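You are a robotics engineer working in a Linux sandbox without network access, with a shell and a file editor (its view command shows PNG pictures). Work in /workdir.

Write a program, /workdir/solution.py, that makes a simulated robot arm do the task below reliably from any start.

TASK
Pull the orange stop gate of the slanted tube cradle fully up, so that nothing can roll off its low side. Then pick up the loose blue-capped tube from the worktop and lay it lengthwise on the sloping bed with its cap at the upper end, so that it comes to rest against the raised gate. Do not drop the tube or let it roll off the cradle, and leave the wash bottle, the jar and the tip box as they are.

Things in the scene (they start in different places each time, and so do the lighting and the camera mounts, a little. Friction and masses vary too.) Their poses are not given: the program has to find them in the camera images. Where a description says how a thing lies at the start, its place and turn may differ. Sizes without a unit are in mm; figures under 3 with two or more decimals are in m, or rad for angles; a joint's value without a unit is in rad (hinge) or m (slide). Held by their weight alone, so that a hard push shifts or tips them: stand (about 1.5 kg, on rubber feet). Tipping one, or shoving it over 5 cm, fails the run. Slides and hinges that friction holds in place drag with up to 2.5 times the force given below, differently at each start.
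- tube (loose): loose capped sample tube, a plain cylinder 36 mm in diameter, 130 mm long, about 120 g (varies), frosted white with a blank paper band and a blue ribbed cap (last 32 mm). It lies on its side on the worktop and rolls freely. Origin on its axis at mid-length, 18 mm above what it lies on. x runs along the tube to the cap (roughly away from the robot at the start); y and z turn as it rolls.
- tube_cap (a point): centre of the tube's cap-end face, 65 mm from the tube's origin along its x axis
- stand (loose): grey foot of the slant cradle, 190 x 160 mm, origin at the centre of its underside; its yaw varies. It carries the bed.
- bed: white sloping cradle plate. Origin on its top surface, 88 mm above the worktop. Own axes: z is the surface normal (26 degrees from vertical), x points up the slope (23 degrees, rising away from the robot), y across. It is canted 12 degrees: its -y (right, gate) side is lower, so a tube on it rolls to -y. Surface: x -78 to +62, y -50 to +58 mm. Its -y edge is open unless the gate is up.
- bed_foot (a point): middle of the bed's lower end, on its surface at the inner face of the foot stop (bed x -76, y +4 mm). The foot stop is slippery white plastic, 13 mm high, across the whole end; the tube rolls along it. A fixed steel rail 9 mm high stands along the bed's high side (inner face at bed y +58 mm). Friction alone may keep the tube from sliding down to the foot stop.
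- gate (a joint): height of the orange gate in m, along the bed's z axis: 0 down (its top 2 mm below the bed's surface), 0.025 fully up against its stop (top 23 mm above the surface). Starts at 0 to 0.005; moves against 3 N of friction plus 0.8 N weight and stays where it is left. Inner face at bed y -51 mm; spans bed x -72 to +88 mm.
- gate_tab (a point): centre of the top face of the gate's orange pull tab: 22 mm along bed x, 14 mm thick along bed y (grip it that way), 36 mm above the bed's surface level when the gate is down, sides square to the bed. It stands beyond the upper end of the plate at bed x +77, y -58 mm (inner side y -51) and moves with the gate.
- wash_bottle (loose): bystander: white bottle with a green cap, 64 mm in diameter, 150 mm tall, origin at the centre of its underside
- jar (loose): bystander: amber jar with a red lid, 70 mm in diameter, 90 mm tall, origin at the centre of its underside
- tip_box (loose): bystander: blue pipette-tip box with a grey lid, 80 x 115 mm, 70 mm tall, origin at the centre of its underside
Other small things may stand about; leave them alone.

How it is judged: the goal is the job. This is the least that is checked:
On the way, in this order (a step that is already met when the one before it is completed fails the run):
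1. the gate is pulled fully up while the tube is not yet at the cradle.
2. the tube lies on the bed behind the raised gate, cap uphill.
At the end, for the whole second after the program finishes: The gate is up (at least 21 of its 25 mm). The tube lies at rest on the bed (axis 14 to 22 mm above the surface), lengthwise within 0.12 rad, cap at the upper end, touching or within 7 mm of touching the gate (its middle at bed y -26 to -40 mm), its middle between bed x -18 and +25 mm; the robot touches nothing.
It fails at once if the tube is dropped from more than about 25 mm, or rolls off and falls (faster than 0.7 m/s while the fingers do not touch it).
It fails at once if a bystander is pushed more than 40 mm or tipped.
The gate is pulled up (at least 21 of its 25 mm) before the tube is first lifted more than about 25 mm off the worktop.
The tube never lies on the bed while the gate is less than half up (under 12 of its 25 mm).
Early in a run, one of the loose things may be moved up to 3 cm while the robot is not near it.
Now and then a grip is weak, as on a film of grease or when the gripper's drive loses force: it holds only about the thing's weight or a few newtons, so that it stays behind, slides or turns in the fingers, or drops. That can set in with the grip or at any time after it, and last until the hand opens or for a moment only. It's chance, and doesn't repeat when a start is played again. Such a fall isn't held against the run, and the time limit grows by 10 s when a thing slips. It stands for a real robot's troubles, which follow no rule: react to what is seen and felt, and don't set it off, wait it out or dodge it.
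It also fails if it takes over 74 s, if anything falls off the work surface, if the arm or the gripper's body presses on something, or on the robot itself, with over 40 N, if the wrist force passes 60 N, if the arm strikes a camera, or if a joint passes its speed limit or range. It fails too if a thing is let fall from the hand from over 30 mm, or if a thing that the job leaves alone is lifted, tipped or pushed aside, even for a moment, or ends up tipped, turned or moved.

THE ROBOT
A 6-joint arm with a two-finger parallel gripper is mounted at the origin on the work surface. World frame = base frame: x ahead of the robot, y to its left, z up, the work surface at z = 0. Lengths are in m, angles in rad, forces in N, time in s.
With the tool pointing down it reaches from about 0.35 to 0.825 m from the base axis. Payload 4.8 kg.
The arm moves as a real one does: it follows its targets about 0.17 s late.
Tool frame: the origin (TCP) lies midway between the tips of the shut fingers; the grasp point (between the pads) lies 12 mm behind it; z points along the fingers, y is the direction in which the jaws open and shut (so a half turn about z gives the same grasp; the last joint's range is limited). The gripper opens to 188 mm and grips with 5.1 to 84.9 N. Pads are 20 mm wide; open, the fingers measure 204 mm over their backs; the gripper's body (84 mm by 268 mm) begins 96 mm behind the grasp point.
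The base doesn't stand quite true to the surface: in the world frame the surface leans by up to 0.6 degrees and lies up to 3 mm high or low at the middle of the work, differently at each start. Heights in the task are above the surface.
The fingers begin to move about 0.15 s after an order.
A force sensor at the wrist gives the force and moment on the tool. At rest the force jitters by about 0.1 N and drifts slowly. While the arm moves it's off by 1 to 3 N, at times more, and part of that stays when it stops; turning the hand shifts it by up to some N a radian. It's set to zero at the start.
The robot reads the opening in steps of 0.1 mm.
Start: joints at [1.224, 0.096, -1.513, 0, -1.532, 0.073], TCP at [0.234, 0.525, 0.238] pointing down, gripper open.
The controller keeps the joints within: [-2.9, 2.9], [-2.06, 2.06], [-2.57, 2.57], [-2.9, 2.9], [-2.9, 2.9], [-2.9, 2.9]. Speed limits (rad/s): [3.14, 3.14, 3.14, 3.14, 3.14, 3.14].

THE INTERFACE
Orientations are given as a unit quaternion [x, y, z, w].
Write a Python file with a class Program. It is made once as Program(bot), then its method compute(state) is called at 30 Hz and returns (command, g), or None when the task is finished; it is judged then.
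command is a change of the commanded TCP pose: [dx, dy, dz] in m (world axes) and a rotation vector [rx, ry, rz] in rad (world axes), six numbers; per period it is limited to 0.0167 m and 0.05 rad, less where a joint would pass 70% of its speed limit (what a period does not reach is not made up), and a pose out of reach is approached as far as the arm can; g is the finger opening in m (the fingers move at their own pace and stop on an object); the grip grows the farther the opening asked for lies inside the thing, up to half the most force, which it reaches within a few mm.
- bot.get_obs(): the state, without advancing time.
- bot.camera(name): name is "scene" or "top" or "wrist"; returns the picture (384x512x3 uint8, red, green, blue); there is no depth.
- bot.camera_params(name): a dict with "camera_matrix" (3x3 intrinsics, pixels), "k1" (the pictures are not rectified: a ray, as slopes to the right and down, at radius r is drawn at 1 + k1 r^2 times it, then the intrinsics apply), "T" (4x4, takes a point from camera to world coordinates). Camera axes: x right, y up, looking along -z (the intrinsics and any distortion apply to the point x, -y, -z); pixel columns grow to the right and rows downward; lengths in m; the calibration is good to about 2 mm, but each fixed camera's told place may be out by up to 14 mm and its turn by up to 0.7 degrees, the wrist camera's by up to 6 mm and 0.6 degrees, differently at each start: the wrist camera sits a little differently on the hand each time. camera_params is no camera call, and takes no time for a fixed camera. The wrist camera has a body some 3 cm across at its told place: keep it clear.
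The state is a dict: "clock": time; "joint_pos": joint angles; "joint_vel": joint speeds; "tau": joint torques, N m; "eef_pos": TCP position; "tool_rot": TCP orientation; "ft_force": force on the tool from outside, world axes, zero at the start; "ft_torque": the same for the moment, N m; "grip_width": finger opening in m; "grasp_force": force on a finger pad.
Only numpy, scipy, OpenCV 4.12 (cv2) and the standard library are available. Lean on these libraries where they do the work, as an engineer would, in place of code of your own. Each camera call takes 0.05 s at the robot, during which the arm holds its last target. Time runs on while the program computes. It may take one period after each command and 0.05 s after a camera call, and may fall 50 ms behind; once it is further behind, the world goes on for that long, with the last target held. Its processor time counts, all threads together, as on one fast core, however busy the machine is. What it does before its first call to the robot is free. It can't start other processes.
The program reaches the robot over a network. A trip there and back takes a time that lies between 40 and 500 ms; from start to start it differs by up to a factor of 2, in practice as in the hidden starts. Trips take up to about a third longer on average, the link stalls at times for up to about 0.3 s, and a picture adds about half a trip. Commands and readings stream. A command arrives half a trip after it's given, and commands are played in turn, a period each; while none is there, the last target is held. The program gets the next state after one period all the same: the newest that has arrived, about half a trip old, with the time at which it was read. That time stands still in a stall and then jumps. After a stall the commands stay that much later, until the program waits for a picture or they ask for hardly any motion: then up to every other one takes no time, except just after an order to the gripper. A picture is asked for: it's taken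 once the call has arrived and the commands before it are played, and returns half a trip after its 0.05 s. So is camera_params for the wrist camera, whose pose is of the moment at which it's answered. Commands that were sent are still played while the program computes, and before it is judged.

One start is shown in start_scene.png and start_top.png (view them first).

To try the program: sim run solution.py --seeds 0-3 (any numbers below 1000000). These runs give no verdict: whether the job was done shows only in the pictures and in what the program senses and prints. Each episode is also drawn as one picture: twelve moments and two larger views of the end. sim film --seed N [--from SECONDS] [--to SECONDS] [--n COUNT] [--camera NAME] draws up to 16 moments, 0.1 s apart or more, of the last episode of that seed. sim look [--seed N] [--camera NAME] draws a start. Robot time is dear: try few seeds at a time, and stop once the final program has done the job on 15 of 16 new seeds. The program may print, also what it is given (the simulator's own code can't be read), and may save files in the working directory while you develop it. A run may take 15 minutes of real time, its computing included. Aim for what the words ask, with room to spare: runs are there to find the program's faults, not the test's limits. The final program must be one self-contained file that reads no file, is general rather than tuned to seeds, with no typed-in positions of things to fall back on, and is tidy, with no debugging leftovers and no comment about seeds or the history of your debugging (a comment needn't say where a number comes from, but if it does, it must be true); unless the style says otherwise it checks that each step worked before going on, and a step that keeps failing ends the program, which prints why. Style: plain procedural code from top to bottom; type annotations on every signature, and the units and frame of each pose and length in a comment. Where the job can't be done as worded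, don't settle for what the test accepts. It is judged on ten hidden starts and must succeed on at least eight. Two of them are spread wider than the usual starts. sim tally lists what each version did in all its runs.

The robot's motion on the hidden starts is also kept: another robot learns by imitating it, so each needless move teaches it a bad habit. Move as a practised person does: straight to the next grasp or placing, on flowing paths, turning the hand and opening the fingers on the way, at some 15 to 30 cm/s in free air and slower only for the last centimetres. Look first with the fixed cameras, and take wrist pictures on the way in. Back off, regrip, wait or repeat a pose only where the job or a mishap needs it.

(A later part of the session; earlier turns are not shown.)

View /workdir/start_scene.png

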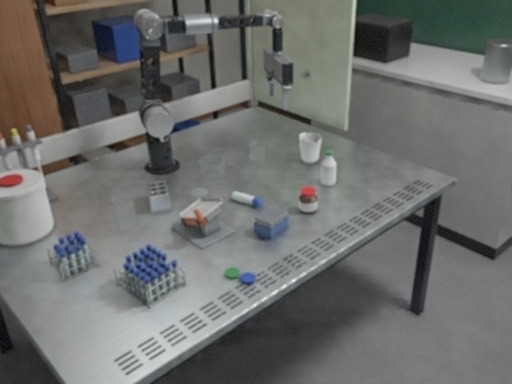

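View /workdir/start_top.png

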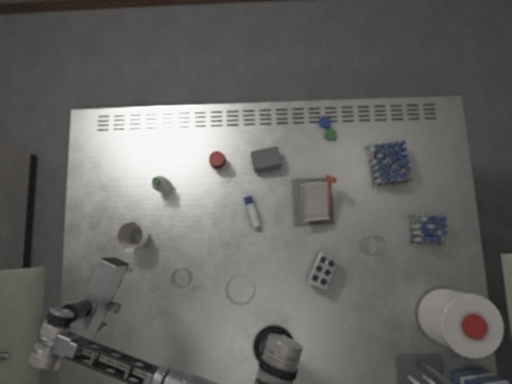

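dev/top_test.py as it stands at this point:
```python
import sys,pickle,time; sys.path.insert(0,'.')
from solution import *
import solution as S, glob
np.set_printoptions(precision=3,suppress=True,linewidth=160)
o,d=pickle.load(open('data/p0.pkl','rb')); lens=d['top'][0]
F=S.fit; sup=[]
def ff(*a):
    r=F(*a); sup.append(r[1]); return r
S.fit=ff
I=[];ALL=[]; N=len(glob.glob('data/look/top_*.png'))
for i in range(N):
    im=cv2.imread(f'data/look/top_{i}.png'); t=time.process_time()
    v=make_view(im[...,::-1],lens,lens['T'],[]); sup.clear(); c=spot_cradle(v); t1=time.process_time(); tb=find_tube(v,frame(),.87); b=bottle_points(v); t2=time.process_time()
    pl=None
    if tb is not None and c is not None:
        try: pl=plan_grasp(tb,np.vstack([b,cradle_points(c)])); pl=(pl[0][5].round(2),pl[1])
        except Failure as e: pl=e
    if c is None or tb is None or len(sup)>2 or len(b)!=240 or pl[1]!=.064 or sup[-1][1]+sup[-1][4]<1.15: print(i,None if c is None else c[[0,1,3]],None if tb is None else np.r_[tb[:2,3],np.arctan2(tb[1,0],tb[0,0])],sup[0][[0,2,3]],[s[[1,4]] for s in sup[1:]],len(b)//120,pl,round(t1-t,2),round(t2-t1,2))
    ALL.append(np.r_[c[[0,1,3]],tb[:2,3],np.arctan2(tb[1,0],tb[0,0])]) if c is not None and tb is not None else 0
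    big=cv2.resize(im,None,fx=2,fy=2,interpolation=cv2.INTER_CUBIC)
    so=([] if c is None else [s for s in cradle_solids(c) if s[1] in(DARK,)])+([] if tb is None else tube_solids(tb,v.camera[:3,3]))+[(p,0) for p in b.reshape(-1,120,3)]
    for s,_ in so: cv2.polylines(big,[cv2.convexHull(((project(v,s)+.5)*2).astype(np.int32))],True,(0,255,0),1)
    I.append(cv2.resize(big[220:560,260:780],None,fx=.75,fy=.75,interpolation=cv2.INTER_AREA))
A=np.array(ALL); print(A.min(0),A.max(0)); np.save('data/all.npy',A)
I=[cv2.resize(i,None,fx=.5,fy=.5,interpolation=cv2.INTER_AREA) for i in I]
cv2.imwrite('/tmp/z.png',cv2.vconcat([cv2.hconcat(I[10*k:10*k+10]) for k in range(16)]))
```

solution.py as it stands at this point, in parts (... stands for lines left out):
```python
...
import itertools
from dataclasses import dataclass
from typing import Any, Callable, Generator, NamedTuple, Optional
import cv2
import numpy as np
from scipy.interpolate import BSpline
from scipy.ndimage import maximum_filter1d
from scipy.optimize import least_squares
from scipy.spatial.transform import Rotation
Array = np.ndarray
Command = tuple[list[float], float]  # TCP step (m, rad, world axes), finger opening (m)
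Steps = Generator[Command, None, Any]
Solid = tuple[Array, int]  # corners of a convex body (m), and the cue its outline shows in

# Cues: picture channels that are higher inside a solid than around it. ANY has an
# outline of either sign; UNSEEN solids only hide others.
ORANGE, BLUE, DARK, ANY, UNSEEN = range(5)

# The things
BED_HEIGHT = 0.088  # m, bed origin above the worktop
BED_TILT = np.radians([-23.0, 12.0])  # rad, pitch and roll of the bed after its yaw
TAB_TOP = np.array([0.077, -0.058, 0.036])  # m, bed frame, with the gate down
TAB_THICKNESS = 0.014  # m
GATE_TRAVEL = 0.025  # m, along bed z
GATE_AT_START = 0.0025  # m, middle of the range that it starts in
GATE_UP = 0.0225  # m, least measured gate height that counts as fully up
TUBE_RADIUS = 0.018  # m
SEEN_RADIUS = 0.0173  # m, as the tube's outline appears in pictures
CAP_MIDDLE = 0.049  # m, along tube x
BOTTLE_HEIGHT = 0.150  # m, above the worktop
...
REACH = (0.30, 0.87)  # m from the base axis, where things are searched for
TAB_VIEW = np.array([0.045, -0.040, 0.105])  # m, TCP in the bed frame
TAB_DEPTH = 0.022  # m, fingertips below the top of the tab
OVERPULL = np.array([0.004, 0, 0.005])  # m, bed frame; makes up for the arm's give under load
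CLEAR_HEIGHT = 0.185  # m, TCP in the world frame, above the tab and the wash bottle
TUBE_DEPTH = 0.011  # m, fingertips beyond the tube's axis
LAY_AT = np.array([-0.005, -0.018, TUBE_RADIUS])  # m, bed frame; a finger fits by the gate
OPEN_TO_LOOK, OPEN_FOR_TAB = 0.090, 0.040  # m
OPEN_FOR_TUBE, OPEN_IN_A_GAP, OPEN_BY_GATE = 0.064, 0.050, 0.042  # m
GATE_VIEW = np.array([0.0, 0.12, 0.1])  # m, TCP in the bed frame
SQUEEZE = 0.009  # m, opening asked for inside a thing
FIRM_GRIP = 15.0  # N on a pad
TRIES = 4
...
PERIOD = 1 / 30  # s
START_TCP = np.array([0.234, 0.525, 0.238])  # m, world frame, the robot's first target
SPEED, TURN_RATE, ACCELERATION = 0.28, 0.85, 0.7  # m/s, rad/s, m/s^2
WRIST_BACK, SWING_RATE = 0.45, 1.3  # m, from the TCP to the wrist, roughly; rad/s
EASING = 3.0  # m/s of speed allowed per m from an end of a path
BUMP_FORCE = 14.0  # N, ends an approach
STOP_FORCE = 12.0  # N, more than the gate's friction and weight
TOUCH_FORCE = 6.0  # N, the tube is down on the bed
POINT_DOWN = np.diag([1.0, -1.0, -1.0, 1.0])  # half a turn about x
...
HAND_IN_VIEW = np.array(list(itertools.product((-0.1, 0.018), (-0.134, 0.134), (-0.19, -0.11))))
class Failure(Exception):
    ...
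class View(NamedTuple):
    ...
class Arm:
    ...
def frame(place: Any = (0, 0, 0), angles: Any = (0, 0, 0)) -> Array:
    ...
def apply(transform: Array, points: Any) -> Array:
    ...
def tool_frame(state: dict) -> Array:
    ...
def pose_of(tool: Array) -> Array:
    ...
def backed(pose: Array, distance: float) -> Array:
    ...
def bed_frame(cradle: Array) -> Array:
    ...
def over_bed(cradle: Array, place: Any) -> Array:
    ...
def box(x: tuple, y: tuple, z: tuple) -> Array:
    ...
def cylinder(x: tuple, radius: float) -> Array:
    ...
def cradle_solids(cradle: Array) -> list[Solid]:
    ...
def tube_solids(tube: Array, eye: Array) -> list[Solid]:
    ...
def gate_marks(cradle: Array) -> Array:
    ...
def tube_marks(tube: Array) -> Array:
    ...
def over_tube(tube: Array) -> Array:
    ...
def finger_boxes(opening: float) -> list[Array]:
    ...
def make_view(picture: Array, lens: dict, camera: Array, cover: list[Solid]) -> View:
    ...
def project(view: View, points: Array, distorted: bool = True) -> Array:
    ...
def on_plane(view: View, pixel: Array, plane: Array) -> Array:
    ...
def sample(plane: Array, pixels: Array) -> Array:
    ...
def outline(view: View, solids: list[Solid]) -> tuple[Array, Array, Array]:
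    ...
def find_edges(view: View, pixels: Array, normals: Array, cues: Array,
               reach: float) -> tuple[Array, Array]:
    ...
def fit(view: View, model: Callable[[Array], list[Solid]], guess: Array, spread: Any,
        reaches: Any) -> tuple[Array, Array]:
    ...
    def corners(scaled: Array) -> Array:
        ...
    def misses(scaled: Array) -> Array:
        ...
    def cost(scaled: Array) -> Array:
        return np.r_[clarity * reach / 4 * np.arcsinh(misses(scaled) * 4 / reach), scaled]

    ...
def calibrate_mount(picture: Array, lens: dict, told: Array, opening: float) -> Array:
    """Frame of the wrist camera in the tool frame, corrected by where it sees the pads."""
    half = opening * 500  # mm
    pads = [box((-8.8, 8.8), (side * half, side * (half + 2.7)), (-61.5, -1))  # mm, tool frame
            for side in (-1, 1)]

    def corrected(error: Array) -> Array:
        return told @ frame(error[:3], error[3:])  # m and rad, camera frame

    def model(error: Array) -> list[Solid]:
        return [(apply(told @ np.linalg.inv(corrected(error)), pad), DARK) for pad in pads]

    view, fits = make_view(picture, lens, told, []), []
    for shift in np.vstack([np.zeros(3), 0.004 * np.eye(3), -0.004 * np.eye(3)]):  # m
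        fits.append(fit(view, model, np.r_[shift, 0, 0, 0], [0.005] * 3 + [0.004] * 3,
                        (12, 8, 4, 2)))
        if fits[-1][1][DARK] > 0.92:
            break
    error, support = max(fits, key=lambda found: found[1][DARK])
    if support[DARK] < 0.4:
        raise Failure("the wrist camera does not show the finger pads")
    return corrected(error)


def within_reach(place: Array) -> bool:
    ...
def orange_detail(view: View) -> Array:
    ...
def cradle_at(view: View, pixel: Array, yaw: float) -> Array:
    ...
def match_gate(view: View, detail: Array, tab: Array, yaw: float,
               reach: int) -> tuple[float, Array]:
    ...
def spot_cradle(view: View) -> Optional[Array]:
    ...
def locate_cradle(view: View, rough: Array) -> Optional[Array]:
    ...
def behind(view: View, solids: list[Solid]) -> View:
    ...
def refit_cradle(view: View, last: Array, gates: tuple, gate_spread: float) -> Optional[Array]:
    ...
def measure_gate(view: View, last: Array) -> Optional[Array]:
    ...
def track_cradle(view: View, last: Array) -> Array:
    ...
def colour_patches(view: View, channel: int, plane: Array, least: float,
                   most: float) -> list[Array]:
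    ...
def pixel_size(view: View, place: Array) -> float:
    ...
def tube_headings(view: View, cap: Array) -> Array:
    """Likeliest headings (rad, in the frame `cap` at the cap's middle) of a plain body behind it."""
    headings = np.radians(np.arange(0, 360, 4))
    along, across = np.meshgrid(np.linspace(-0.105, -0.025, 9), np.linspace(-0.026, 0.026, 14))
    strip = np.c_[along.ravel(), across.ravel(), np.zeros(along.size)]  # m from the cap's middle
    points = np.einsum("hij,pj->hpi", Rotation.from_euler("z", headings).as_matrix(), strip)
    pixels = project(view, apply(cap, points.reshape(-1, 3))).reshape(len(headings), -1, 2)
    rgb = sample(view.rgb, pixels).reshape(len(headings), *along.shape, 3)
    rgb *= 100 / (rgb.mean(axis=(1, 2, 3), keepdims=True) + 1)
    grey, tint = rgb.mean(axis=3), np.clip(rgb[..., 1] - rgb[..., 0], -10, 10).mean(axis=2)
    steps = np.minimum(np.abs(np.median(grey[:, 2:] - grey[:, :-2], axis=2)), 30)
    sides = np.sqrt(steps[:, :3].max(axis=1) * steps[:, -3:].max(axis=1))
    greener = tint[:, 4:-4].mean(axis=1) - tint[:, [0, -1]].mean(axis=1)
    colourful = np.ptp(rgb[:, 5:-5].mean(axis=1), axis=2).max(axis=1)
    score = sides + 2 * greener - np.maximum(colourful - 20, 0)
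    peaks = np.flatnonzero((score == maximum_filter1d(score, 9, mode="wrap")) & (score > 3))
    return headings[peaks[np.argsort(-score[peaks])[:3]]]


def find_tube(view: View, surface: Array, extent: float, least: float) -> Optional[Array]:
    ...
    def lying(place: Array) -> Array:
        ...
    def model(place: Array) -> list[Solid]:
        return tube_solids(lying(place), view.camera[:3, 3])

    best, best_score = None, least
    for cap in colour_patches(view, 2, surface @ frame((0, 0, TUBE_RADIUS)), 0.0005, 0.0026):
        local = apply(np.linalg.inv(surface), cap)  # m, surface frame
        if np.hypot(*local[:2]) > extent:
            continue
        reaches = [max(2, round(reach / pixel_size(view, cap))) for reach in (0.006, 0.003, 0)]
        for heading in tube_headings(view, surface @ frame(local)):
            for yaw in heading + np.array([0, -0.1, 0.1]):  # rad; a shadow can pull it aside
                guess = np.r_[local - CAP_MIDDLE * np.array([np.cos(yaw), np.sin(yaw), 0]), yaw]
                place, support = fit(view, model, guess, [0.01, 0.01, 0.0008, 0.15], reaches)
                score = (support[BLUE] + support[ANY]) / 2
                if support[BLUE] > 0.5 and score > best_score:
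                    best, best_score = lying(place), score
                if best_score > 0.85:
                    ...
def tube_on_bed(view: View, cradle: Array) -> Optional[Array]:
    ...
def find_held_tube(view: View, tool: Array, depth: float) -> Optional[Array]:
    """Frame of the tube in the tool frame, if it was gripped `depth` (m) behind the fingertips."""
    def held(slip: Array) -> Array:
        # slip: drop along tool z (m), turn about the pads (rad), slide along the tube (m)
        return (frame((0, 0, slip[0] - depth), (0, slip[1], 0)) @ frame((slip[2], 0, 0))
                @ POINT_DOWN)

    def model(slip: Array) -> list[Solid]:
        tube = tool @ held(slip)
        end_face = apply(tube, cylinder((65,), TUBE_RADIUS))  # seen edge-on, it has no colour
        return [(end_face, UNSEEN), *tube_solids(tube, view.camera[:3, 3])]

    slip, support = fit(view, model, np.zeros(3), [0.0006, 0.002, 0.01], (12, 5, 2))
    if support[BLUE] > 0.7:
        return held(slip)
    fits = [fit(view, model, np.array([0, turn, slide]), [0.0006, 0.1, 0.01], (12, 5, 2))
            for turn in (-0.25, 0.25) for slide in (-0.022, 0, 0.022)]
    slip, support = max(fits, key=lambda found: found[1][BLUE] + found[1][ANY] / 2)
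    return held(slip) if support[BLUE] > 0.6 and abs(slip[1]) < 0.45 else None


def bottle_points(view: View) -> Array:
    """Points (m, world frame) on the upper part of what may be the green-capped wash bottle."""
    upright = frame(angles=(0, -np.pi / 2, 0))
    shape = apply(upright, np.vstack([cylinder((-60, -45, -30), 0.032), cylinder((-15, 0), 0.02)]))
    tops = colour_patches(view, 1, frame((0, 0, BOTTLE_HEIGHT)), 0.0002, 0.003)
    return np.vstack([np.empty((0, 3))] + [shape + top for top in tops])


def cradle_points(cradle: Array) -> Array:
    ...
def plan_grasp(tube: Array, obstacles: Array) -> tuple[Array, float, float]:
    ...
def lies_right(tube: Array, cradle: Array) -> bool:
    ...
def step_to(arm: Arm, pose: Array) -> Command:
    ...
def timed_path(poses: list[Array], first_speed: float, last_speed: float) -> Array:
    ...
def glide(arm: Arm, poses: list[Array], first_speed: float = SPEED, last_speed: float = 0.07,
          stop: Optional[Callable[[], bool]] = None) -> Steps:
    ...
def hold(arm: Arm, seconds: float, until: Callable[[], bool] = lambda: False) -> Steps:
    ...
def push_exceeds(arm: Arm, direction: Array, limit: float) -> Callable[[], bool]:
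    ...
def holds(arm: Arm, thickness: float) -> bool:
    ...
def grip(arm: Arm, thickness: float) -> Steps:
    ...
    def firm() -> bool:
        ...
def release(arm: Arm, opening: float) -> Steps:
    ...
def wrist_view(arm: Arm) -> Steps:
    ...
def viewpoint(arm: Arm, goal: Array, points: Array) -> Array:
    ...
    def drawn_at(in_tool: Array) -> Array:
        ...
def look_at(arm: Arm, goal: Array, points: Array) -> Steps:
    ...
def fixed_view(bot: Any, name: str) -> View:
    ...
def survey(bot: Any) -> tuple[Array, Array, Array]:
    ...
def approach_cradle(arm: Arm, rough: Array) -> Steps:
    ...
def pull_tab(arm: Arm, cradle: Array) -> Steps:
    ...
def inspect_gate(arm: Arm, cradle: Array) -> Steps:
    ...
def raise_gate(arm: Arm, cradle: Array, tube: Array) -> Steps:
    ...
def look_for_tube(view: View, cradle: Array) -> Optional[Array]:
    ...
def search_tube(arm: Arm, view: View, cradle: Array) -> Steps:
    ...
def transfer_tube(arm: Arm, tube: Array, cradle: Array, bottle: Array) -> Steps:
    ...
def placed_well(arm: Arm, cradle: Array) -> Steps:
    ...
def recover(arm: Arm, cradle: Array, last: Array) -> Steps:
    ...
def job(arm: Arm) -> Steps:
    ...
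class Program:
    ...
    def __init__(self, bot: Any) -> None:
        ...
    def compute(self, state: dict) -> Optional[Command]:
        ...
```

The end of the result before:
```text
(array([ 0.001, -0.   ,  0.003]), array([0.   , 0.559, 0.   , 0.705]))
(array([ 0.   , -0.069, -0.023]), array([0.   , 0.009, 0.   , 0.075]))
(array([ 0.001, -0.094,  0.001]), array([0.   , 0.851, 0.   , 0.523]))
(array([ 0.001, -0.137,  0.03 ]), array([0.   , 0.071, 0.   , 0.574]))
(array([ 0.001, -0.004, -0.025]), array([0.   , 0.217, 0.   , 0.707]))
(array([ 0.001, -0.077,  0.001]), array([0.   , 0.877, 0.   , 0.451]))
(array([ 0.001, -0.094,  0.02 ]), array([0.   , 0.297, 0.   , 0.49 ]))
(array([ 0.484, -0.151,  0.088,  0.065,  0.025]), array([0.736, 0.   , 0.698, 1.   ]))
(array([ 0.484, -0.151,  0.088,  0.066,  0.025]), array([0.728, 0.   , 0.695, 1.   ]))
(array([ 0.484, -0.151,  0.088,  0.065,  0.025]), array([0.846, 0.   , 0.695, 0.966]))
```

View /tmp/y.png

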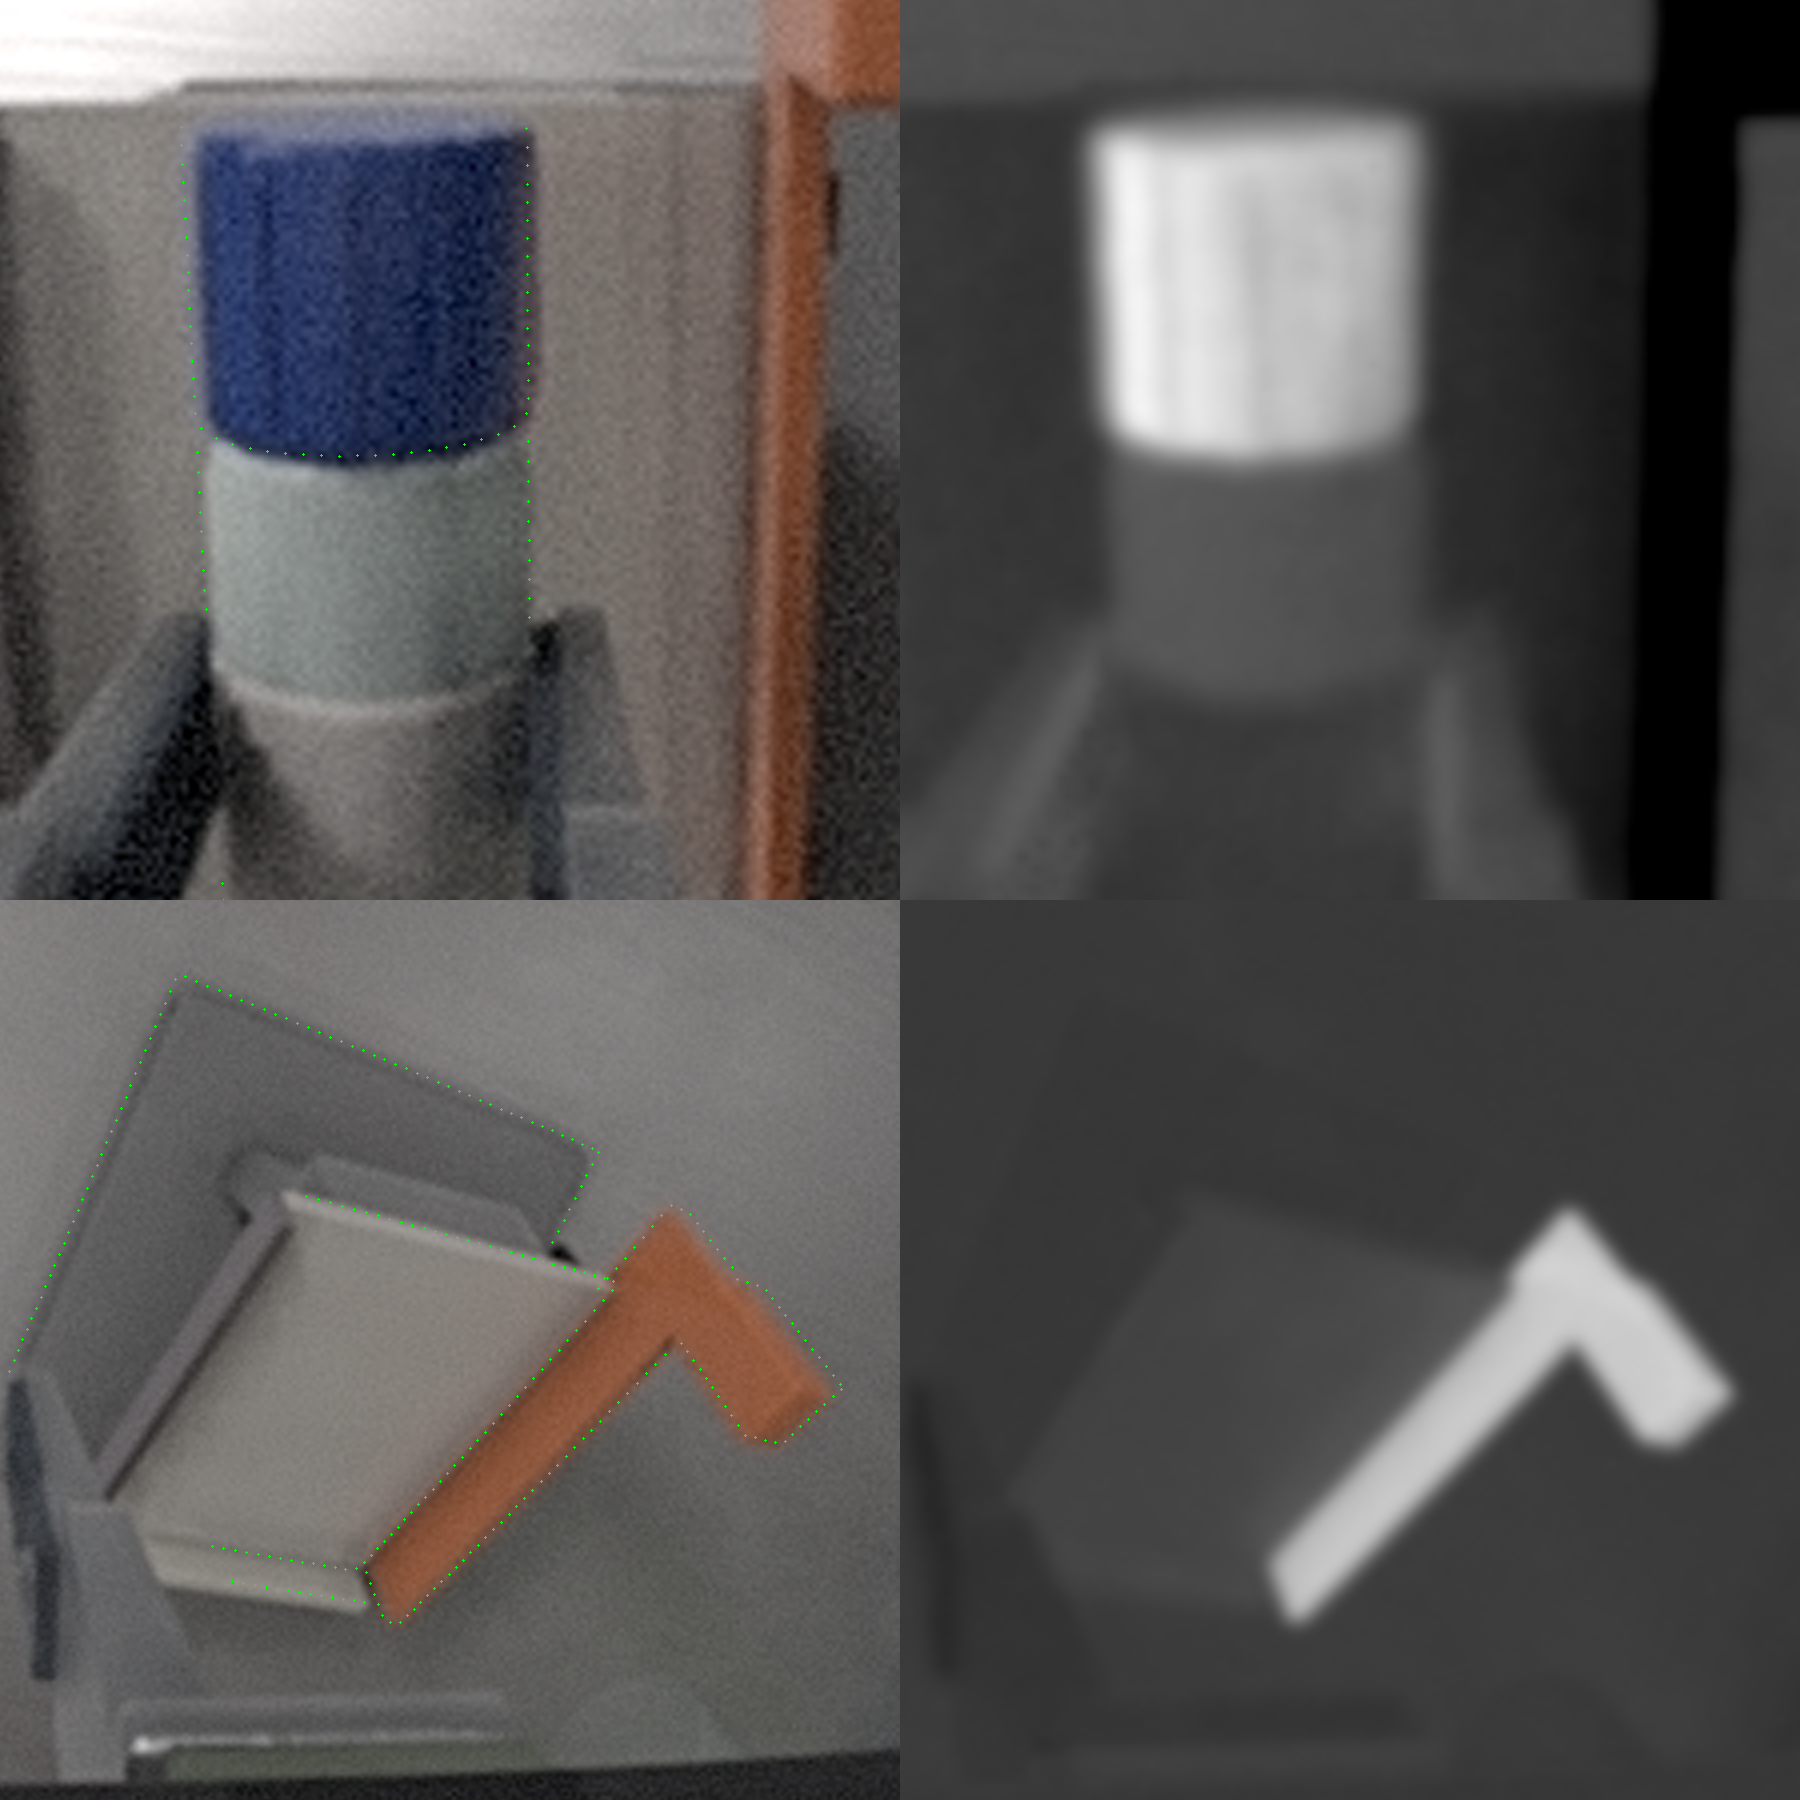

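```bash
cd /workdir; cp data/all.npy data/all_prev.npy; python3 - <<'E'
s=open('solution.py').read()
def rep(a,b,n=1):
    global s
    assert s.count(a)==n,(a,s.count(a))
    s=s.replace(a,b)
def between(a,b,new):
    global s
    s=s[:s.index(a)]+new+s[s.index(b):]
rep("UNSEEN = range(5)\n","UNSEEN = range(5)\nCUE_TRUST = np.array([1.6, 1.2, 0.7, 0.7])  # shadows disturb edges of colour least\n")
rep("        return np.r_[clarity * reach / 4 * np.arcsinh(misses(scaled) * 4 / reach), scaled]","        softened = reach / 4 * np.arcsinh(misses(scaled) * 4 / reach)  # pixels\n        return np.r_[CUE_TRUST[cues] * clarity * softened, scaled]")
rep("[0.005] * 3 + [0.004] * 3","[0.007] * 3 + [0.005] * 3")
between("    def held(slip","def bottle_points",'''    # slip: drop along tool z (m), turn about the pads (rad), slide along the tube (m),
    # and the play across the pads: a shift (m) and a turn (rad)
    def held(slip: Array) -> Array:
        return (frame((0, 0, slip[0] - depth), (0, slip[1], 0)) @ frame((slip[2], 0, 0))
                @ POINT_DOWN)

    def model(slip: Array) -> list[Solid]:
        tube = tool @ frame((0, slip[3], 0), (slip[4], 0, 0)) @ held(slip)
        end_face = apply(tube, cylinder((65,), TUBE_RADIUS))  # seen edge-on, it has no colour
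        return [(end_face, UNSEEN), *tube_solids(tube, view.camera[:3, 3])]

    def attempt(turn: float, slide: float, turn_spread: float) -> tuple[Array, Array]:
        return fit(view, model, np.array([0, turn, slide, 0, 0]),
                   [0.0006, turn_spread, 0.01, 0.0005, 0.005], (12, 5, 2))

    for slide in (0, -0.02, 0.02):  # m
        slip, support = attempt(0, slide, 0.002)
        if support[BLUE] > 0.7:
            return held(slip)
    fits = [attempt(turn, slide, 0.1) for turn in (-0.25, 0.25) for slide in (-0.022, 0, 0.022)]
    slip, support = max(fits, key=lambda found: found[1][BLUE] + found[1][ANY] / 2)
    return held(slip) if support[BLUE] > 0.55 and abs(slip[1]) < 0.45 else None


''')
rep("if support[BLUE] > 0.5 and score > best_score","if support[BLUE] > 0.35 and score > best_score")
rep("if best_score > 0.85:","if best_score > least + 0.2:")
rep('''    colourful = np.ptp(rgb[:, 5:-5].mean(axis=1), axis=2).max(axis=1)
    score = sides + 2 * greener - np.maximum(colourful - 20, 0)
''','''    middle = rgb[:, 5:-5].mean(axis=1)
    colourful, uneven = np.ptp(middle, axis=2).max(axis=1), middle.mean(axis=2).std(axis=1)
    score = sides + 3 * greener - uneven / 2 - np.maximum(colourful - 20, 0)
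''')
open('solution.py','w').write(s)
E
cat > dev/top_test.py <<'E'
import sys,pickle,time; sys.path.insert(0,'.')
from solution import *
np.set_printoptions(precision=3,suppress=True,linewidth=160)
o,d=pickle.load(open('data/p0.pkl','rb')); lens=d['top'][0]; P=np.load('data/all_prev.npy'); T=[]
for i in range(160):
    im=cv2.imread(f'data/look/top_{i}.png'); t=time.process_time()
    v=make_view(im[...,::-1],lens,lens['T'],[]); c=spot_cradle(v); tb=find_tube(v,frame(),.87,.5); T.append(time.process_time()-t)
    if c is None or tb is None: print(i,'NONE',c,tb); continue
    e=np.r_[c[[0,1,3]],tb[:2,3],np.arctan2(tb[1,0],tb[0,0])]-P[i]
    if np.any(abs(e)>[.01,.01,.1,.012,.012,.2]): print(i,P[i],e)
print(np.median(T),max(T))
lens=d['scene'][0]
for i in range(20):
    v=make_view(cv2.imread(f'data/look/scene_{i}.png')[...,::-1],lens,lens['T'],[]); c=spot_cradle(v); tb=find_tube(v,frame(),.87,.5)
    print('scene',i,None if c is None else c[[0,1,3]]-P[i,:3],None if tb is None else np.r_[tb[:2,3],np.arctan2(tb[1,0],tb[0,0])]-P[i,3:])
E
OMP_NUM_THREADS=1 python3 dev/replay.py;  OMP_NUM_THREADS=1 python3 dev/top_test.py
```

```text
data/run_222607544.pkl
  top n1 [ 62   0  87 100] 0.05s n1 [ 0 88  0 59] 0.05s | locate [ 0.0 -0.0 89.0  0.0  2.5] n1 [94  0 76 93] 0.05s
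  gate   [-5.3  1.7 88.6  1.0 24.7] n1 [ 99   0  74 100] 0.04s  tube [ 0.0 13.8 18.4 -0.3] n6 [  0 100   0  69] 0.13s
  track  [-5.9  0.7 88.4  0.9 25.0] n1 [100   0  52  85] 0.05s  held [0.1 0.2 0.0] n1 [  0 100   0  85] 0.03s
  final  [-5.4  0.5 88.2  1.1 25.0] n1 [100   0  73  76] 0.04s  tube [-10.5 -32.7  18.8  -0.6] n1 [  0 100   0  84] 0.03s
data/run_222847048.pkl
  top n1 [61  0 67 88] 0.04s n1 [ 0 88  0 68] 0.02s | locate [ 0.0 -0.0 87.6  0.0  2.5] n1 [100   0  35  91] 0.04s
  gate   [-1.3 -1.1 87.0 -0.9 24.7] n1 [99  0 54 62] 0.03s  tube [-9.2 39.5 17.3  1.7] n1 [  0  99   0 100] 0.03s
  track  [-2.5  1.0 87.4 -0.7 25.0] n1 [100   0  39  76] 0.04s  held [-1.1  0.6  0.0] n1 [  0 100   0  87] 0.02s
  final  [-3.3  0.6 88.0  0.0 25.0] n2 [96  0 42 49] 0.07s  tube [-10.6 -32.6  17.8  -0.9] n1 [  0 100   0  84] 0.03s
data/run_222847244.pkl
  top n1 [ 53   0  90 100] 0.05s n1 [ 0 88  0 73] 0.03s | locate [ 0.0  0.0 87.8  0.0  2.5] n1 [94  0 83 97] 0.05s
  gate   [-2.9  1.7 87.5  0.5 24.5] n1 [99  0 83 96] 0.05s  tube [  1.5 -38.6  17.5  -0.5] n1 [  0 100   0  84] 0.04s
  track  [-2.6  1.6 87.5  0.3 25.0] n1 [100   0  41  96] 0.05s  held [0.5 0.7 0.0] n1 [ 0 99  0 72] 0.03s
  final  [-3.2  1.2 87.6  0.6 25.0] n1 [99  0 68 97] 0.05s  tube [-11.3 -32.4  17.5  -0.8] n1 [  0 100   0  81] 0.04s
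data/run_222847273.pkl
  top n1 [ 31   0  49 100] 0.05s n4 [ 0 88  0 77] 0.09s | locate [ 0.0  0.0 84.8  0.0  2.5] n1 [98  0 56 97] 0.04s
  gate   [-2.7  0.4 84.0 -0.1 24.4] n1 [100   0  60  99] 0.04s  tube [-17.6  -5.1  15.7   0.3] n3 [ 0 87  0 78] 0.06s
  track  [-3.1  1.2 84.1  0.1 25.0] n1 [100   0  20  88] 0.04s  held [1.1 0.5 0.0] n1 [  0 100   0  94] 0.02s
  final  [-3.7  0.6 84.1  0.3 25.0] n1 [93  0 34 84] 0.04s  tube [-11.1 -32.6  17.5  -0.5] n1 [  0 100   0  95] 0.03s
data/run_222847974.pkl
  top n1 [36  0 77 56] 0.04s n3 [  0  88   0 100] 0.07s | locate [ 0.0  0.0 88.9  0.0  2.5] n1 [100   0  54  14] 0.04s
  gate   [-0.0 -0.9 88.0 -0.3 23.6] n6 [98  0 54 12] 0.24s  tube [ 6.3 16.1 17.9  1.9] n1 [ 0 99  0 88] 0.03s
  track  [-1.8 -1.4 87.7 -0.2 25.0] n1 [100   0  10  80] 0.04s  held [-0.1  0.9  0.0] n1 [  0 100   0  91] 0.02s
  final  [-1.4 -1.1 86.8  0.1 25.0] n1 [ 98   0  33 100] 0.05s  tube [-10.6 -32.9  18.3  -0.7] n1 [  0 100   0  87] 0.03s
data/run_223176884.pkl
  top n1 [35  0 83 62] 0.04s n1 [ 0 88  0 67] 0.03s | locate [ 0.0 -0.0 87.7  0.0  2.5] n1 [96  0 37 23] 0.04s
  gate   [-0.8  4.9 87.0 -0.2 24.0] n6 [99  0 43  0] 0.23s  tube [-21.0   8.7  17.2  -0.4] n1 [ 0 94  0 96] 0.03s
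  track  [-3.7  2.0 87.0  0.4 25.0] n1 [100   0  44  88] 0.04s  held [-1.8 -0.0 12.7] n9 [ 0 63  0 77] 0.23s
  final  [-3.9  1.7 85.8  0.6 25.0] n1 [ 92   0  34 100] 0.05s  tube [ -9.3 -33.2  18.3  -0.5] n1 [ 0 99  0 86] 0.03s
data/run_223176961.pkl
  top n1 [ 47   0  84 100] 0.04s n1 [  0 100   0  53] 0.03s | locate [-0.0 -0.0 84.0  0.0  2.5] n1 [ 95   0  75 100] 0.04s
  gate   [-4.0  1.1 84.0  0.1 24.3] n1 [99  0 76 97] 0.04s  tube None n5 [ 0 37  0 90] 0.11s
  track  [-3.9  1.0 84.2 -0.0 25.0] n1 [100   0  63  87] 0.04s  held [-0.3  0.2 -0.0] n1 [ 0 98  0 85] 0.02s
  final  [-4.1  0.6 83.6  0.1 25.0] n1 [95  0 78 75] 0.04s  tube [-11.0 -32.7  18.2  -0.6] n1 [  0 100   0  87] 0.02s
data/run_223178042.pkl
  top n4 [36  0 82 12] 0.07s n3 [ 0 80  0 57] 0.04s | locate [ 0.0  0.0 85.3  0.0  2.5] n1 [99  0 27 18] 0.04s
  gate   [-2.2 -1.9 86.5  0.4 24.2] n1 [99  0 30 85] 0.03s  tube [ 9.5  4.2 17.0  3.7] n3 [  0 100   0  99] 0.06s
  track  [-3.3 -0.9 87.2  0.9 25.0] n1 [100   0  20  92] 0.04s  held [0.2 0.3 0.0] n1 [  0 100   0  68] 0.02s
  final  [-3.8 -0.4 88.2  0.5 25.0] n1 [98  0 15 97] 0.03s  tube [-10.7 -32.3  16.9  -1.2] n1 [  0 100   0  92] 0.02s
data/run_223178524.pkl
  top n1 [ 31   0  84 100] 0.04s n1 [ 0 88  0 59] 0.02s | locate [-0.0 -0.0 88.0  0.0  2.5] n1 [94  0 54 68] 0.04s
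  gate   [-2.6 -2.7 86.5 -0.2 24.4] n1 [81  0 85 85] 0.04s  tube [-23.3  -4.0  17.1  -2.8] n1 [  0 100   0  95] 0.03s
  track  [-2.1 -2.6 86.8  0.4 25.0] n1 [100   0  66  61] 0.03s  held [-0.5  0.8  0.0] n1 [  0 100   0  60] 0.02s
  final  [-3.4 -2.1 86.3  0.4 25.0] n1 [94  0 47 64] 0.04s  tube [-11.2 -32.6  17.9  -0.6] n1 [  0 100   0  92] 0.02s
data/run_223200825.pkl
  top n4 [ 41   0  38 100] 0.08s n1 [ 0 88  0 95] 0.03s | locate [ 0.0  0.0 88.0  0.0  2.5] n1 [100   0  28  40] 0.04s
  gate   [-6.7 -0.3 88.5  0.4 23.8] n6 [99  0 16 15] 0.23s  tube [-31.4   5.0  18.0   0.2] n1 [  0 100   0  96] 0.03s
  track  [-9.3  1.3 88.9  0.5 25.0] n1 [100   0   7  88] 0.04s  held [1.4 0.9 0.0] n1 [  0 100   0  90] 0.03s
  final  [-9.8  0.3 88.4  1.0 25.0] n1 [ 96   0  18 100] 0.04s  tube [-10.3 -32.9  18.2  -0.8] n1 [  0 100   0  96] 0.03s
data/run_223201091.pkl
  top n1 [58  0 58 25] 0.04s n1 [ 0 81  0 67] 0.02s | locate [ 0.0  0.0 88.9  0.0  2.5] n1 [100   0  28  94] 0.05s
  gate   [-8.8  0.1 88.2  0.7 24.2] n1 [98  0 48 82] 0.04s  tube [ 6.1  3.8 17.8 -0.4] n1 [ 0 85  0 91] 0.04s
  track  [-9.7  0.1 88.7  1.5 25.0] n1 [100   0  32  71] 0.04s  held [-0.6  0.1 -0.0] n1 [  0 100   0  49] 0.02s
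  final  [-8.6  0.1 88.9  1.7 25.0] n2 [95  0 36 41] 0.08s  tube [ -9.4 -32.7  18.1  -1.3] n1 [ 0 99  0 81] 0.03s
22 [ 0.484 -0.165  0.132  0.59   0.235 -0.796] [-0.001 -0.004  0.039 -0.015 -0.019  0.406]
41 [ 0.637 -0.024  0.214  0.444  0.272  0.105] [ 0.    -0.001 -0.001 -0.     0.013 -0.114]
49 [ 0.606 -0.188  0.101  0.554  0.246  0.264] [-0.     0.     0.01   0.003 -0.012  0.102]
75 [ 0.553 -0.215  0.138  0.613  0.149  0.069] [-0.    -0.001  0.009 -0.    -0.013  0.087]
125 [ 0.658 -0.106 -0.199  0.553  0.29  -0.055] [-0.002 -0.003  0.025  0.001 -0.016  0.216]
0.07648005900000054 0.23395701400000135
scene 0 [-0.045  0.03  -0.005] [-0.053  0.037  0.217]
scene 1 [-0.027  0.034 -0.058] None
scene 2 [-0.029  0.021 -0.017] [ 0.017  0.063 -1.983]
scene 3 [-0.057  0.069 -0.003] [-0.094  0.096  0.073]
scene 4 [-0.004  0.02   0.009] [-0.026  0.044  0.11 ]
scene 5 [-0.043  0.019  0.012] [-0.037  0.035 -0.325]
scene 6 [-0.022  0.017  0.018] [-0.038  0.029 -0.003]
scene 7 [-0.023  0.062  0.034] [-0.065  0.086  0.382]
scene 8 [-0.001  0.021  0.013] None
scene 9 [-0.029  0.001 -0.037] None
scene 10 [-0.074  0.008  0.053] [-0.115  0.041  0.079]
scene 11 [-0.001  0.042 -0.275] [-0.035  0.063  0.046]
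scene 12 [-0.02   0.021  0.013] [-0.031  0.036 -0.068]
scene 13 [-0.013  0.028 -0.036] [-0.028  0.042  0.105]
scene 14 [-0.07   0.032  0.003] [-0.089  0.039  0.006]
scene 15 [-0.035  0.039 -0.072] None
scene 16 [-0.011  0.031 -0.012] None
scene 17 [-0.019  0.05   0.024] [-0.037  0.043  0.271]
scene 18 [-0.046  0.051  0.028] None
scene 19 [-0.014  0.007  0.014] None
```

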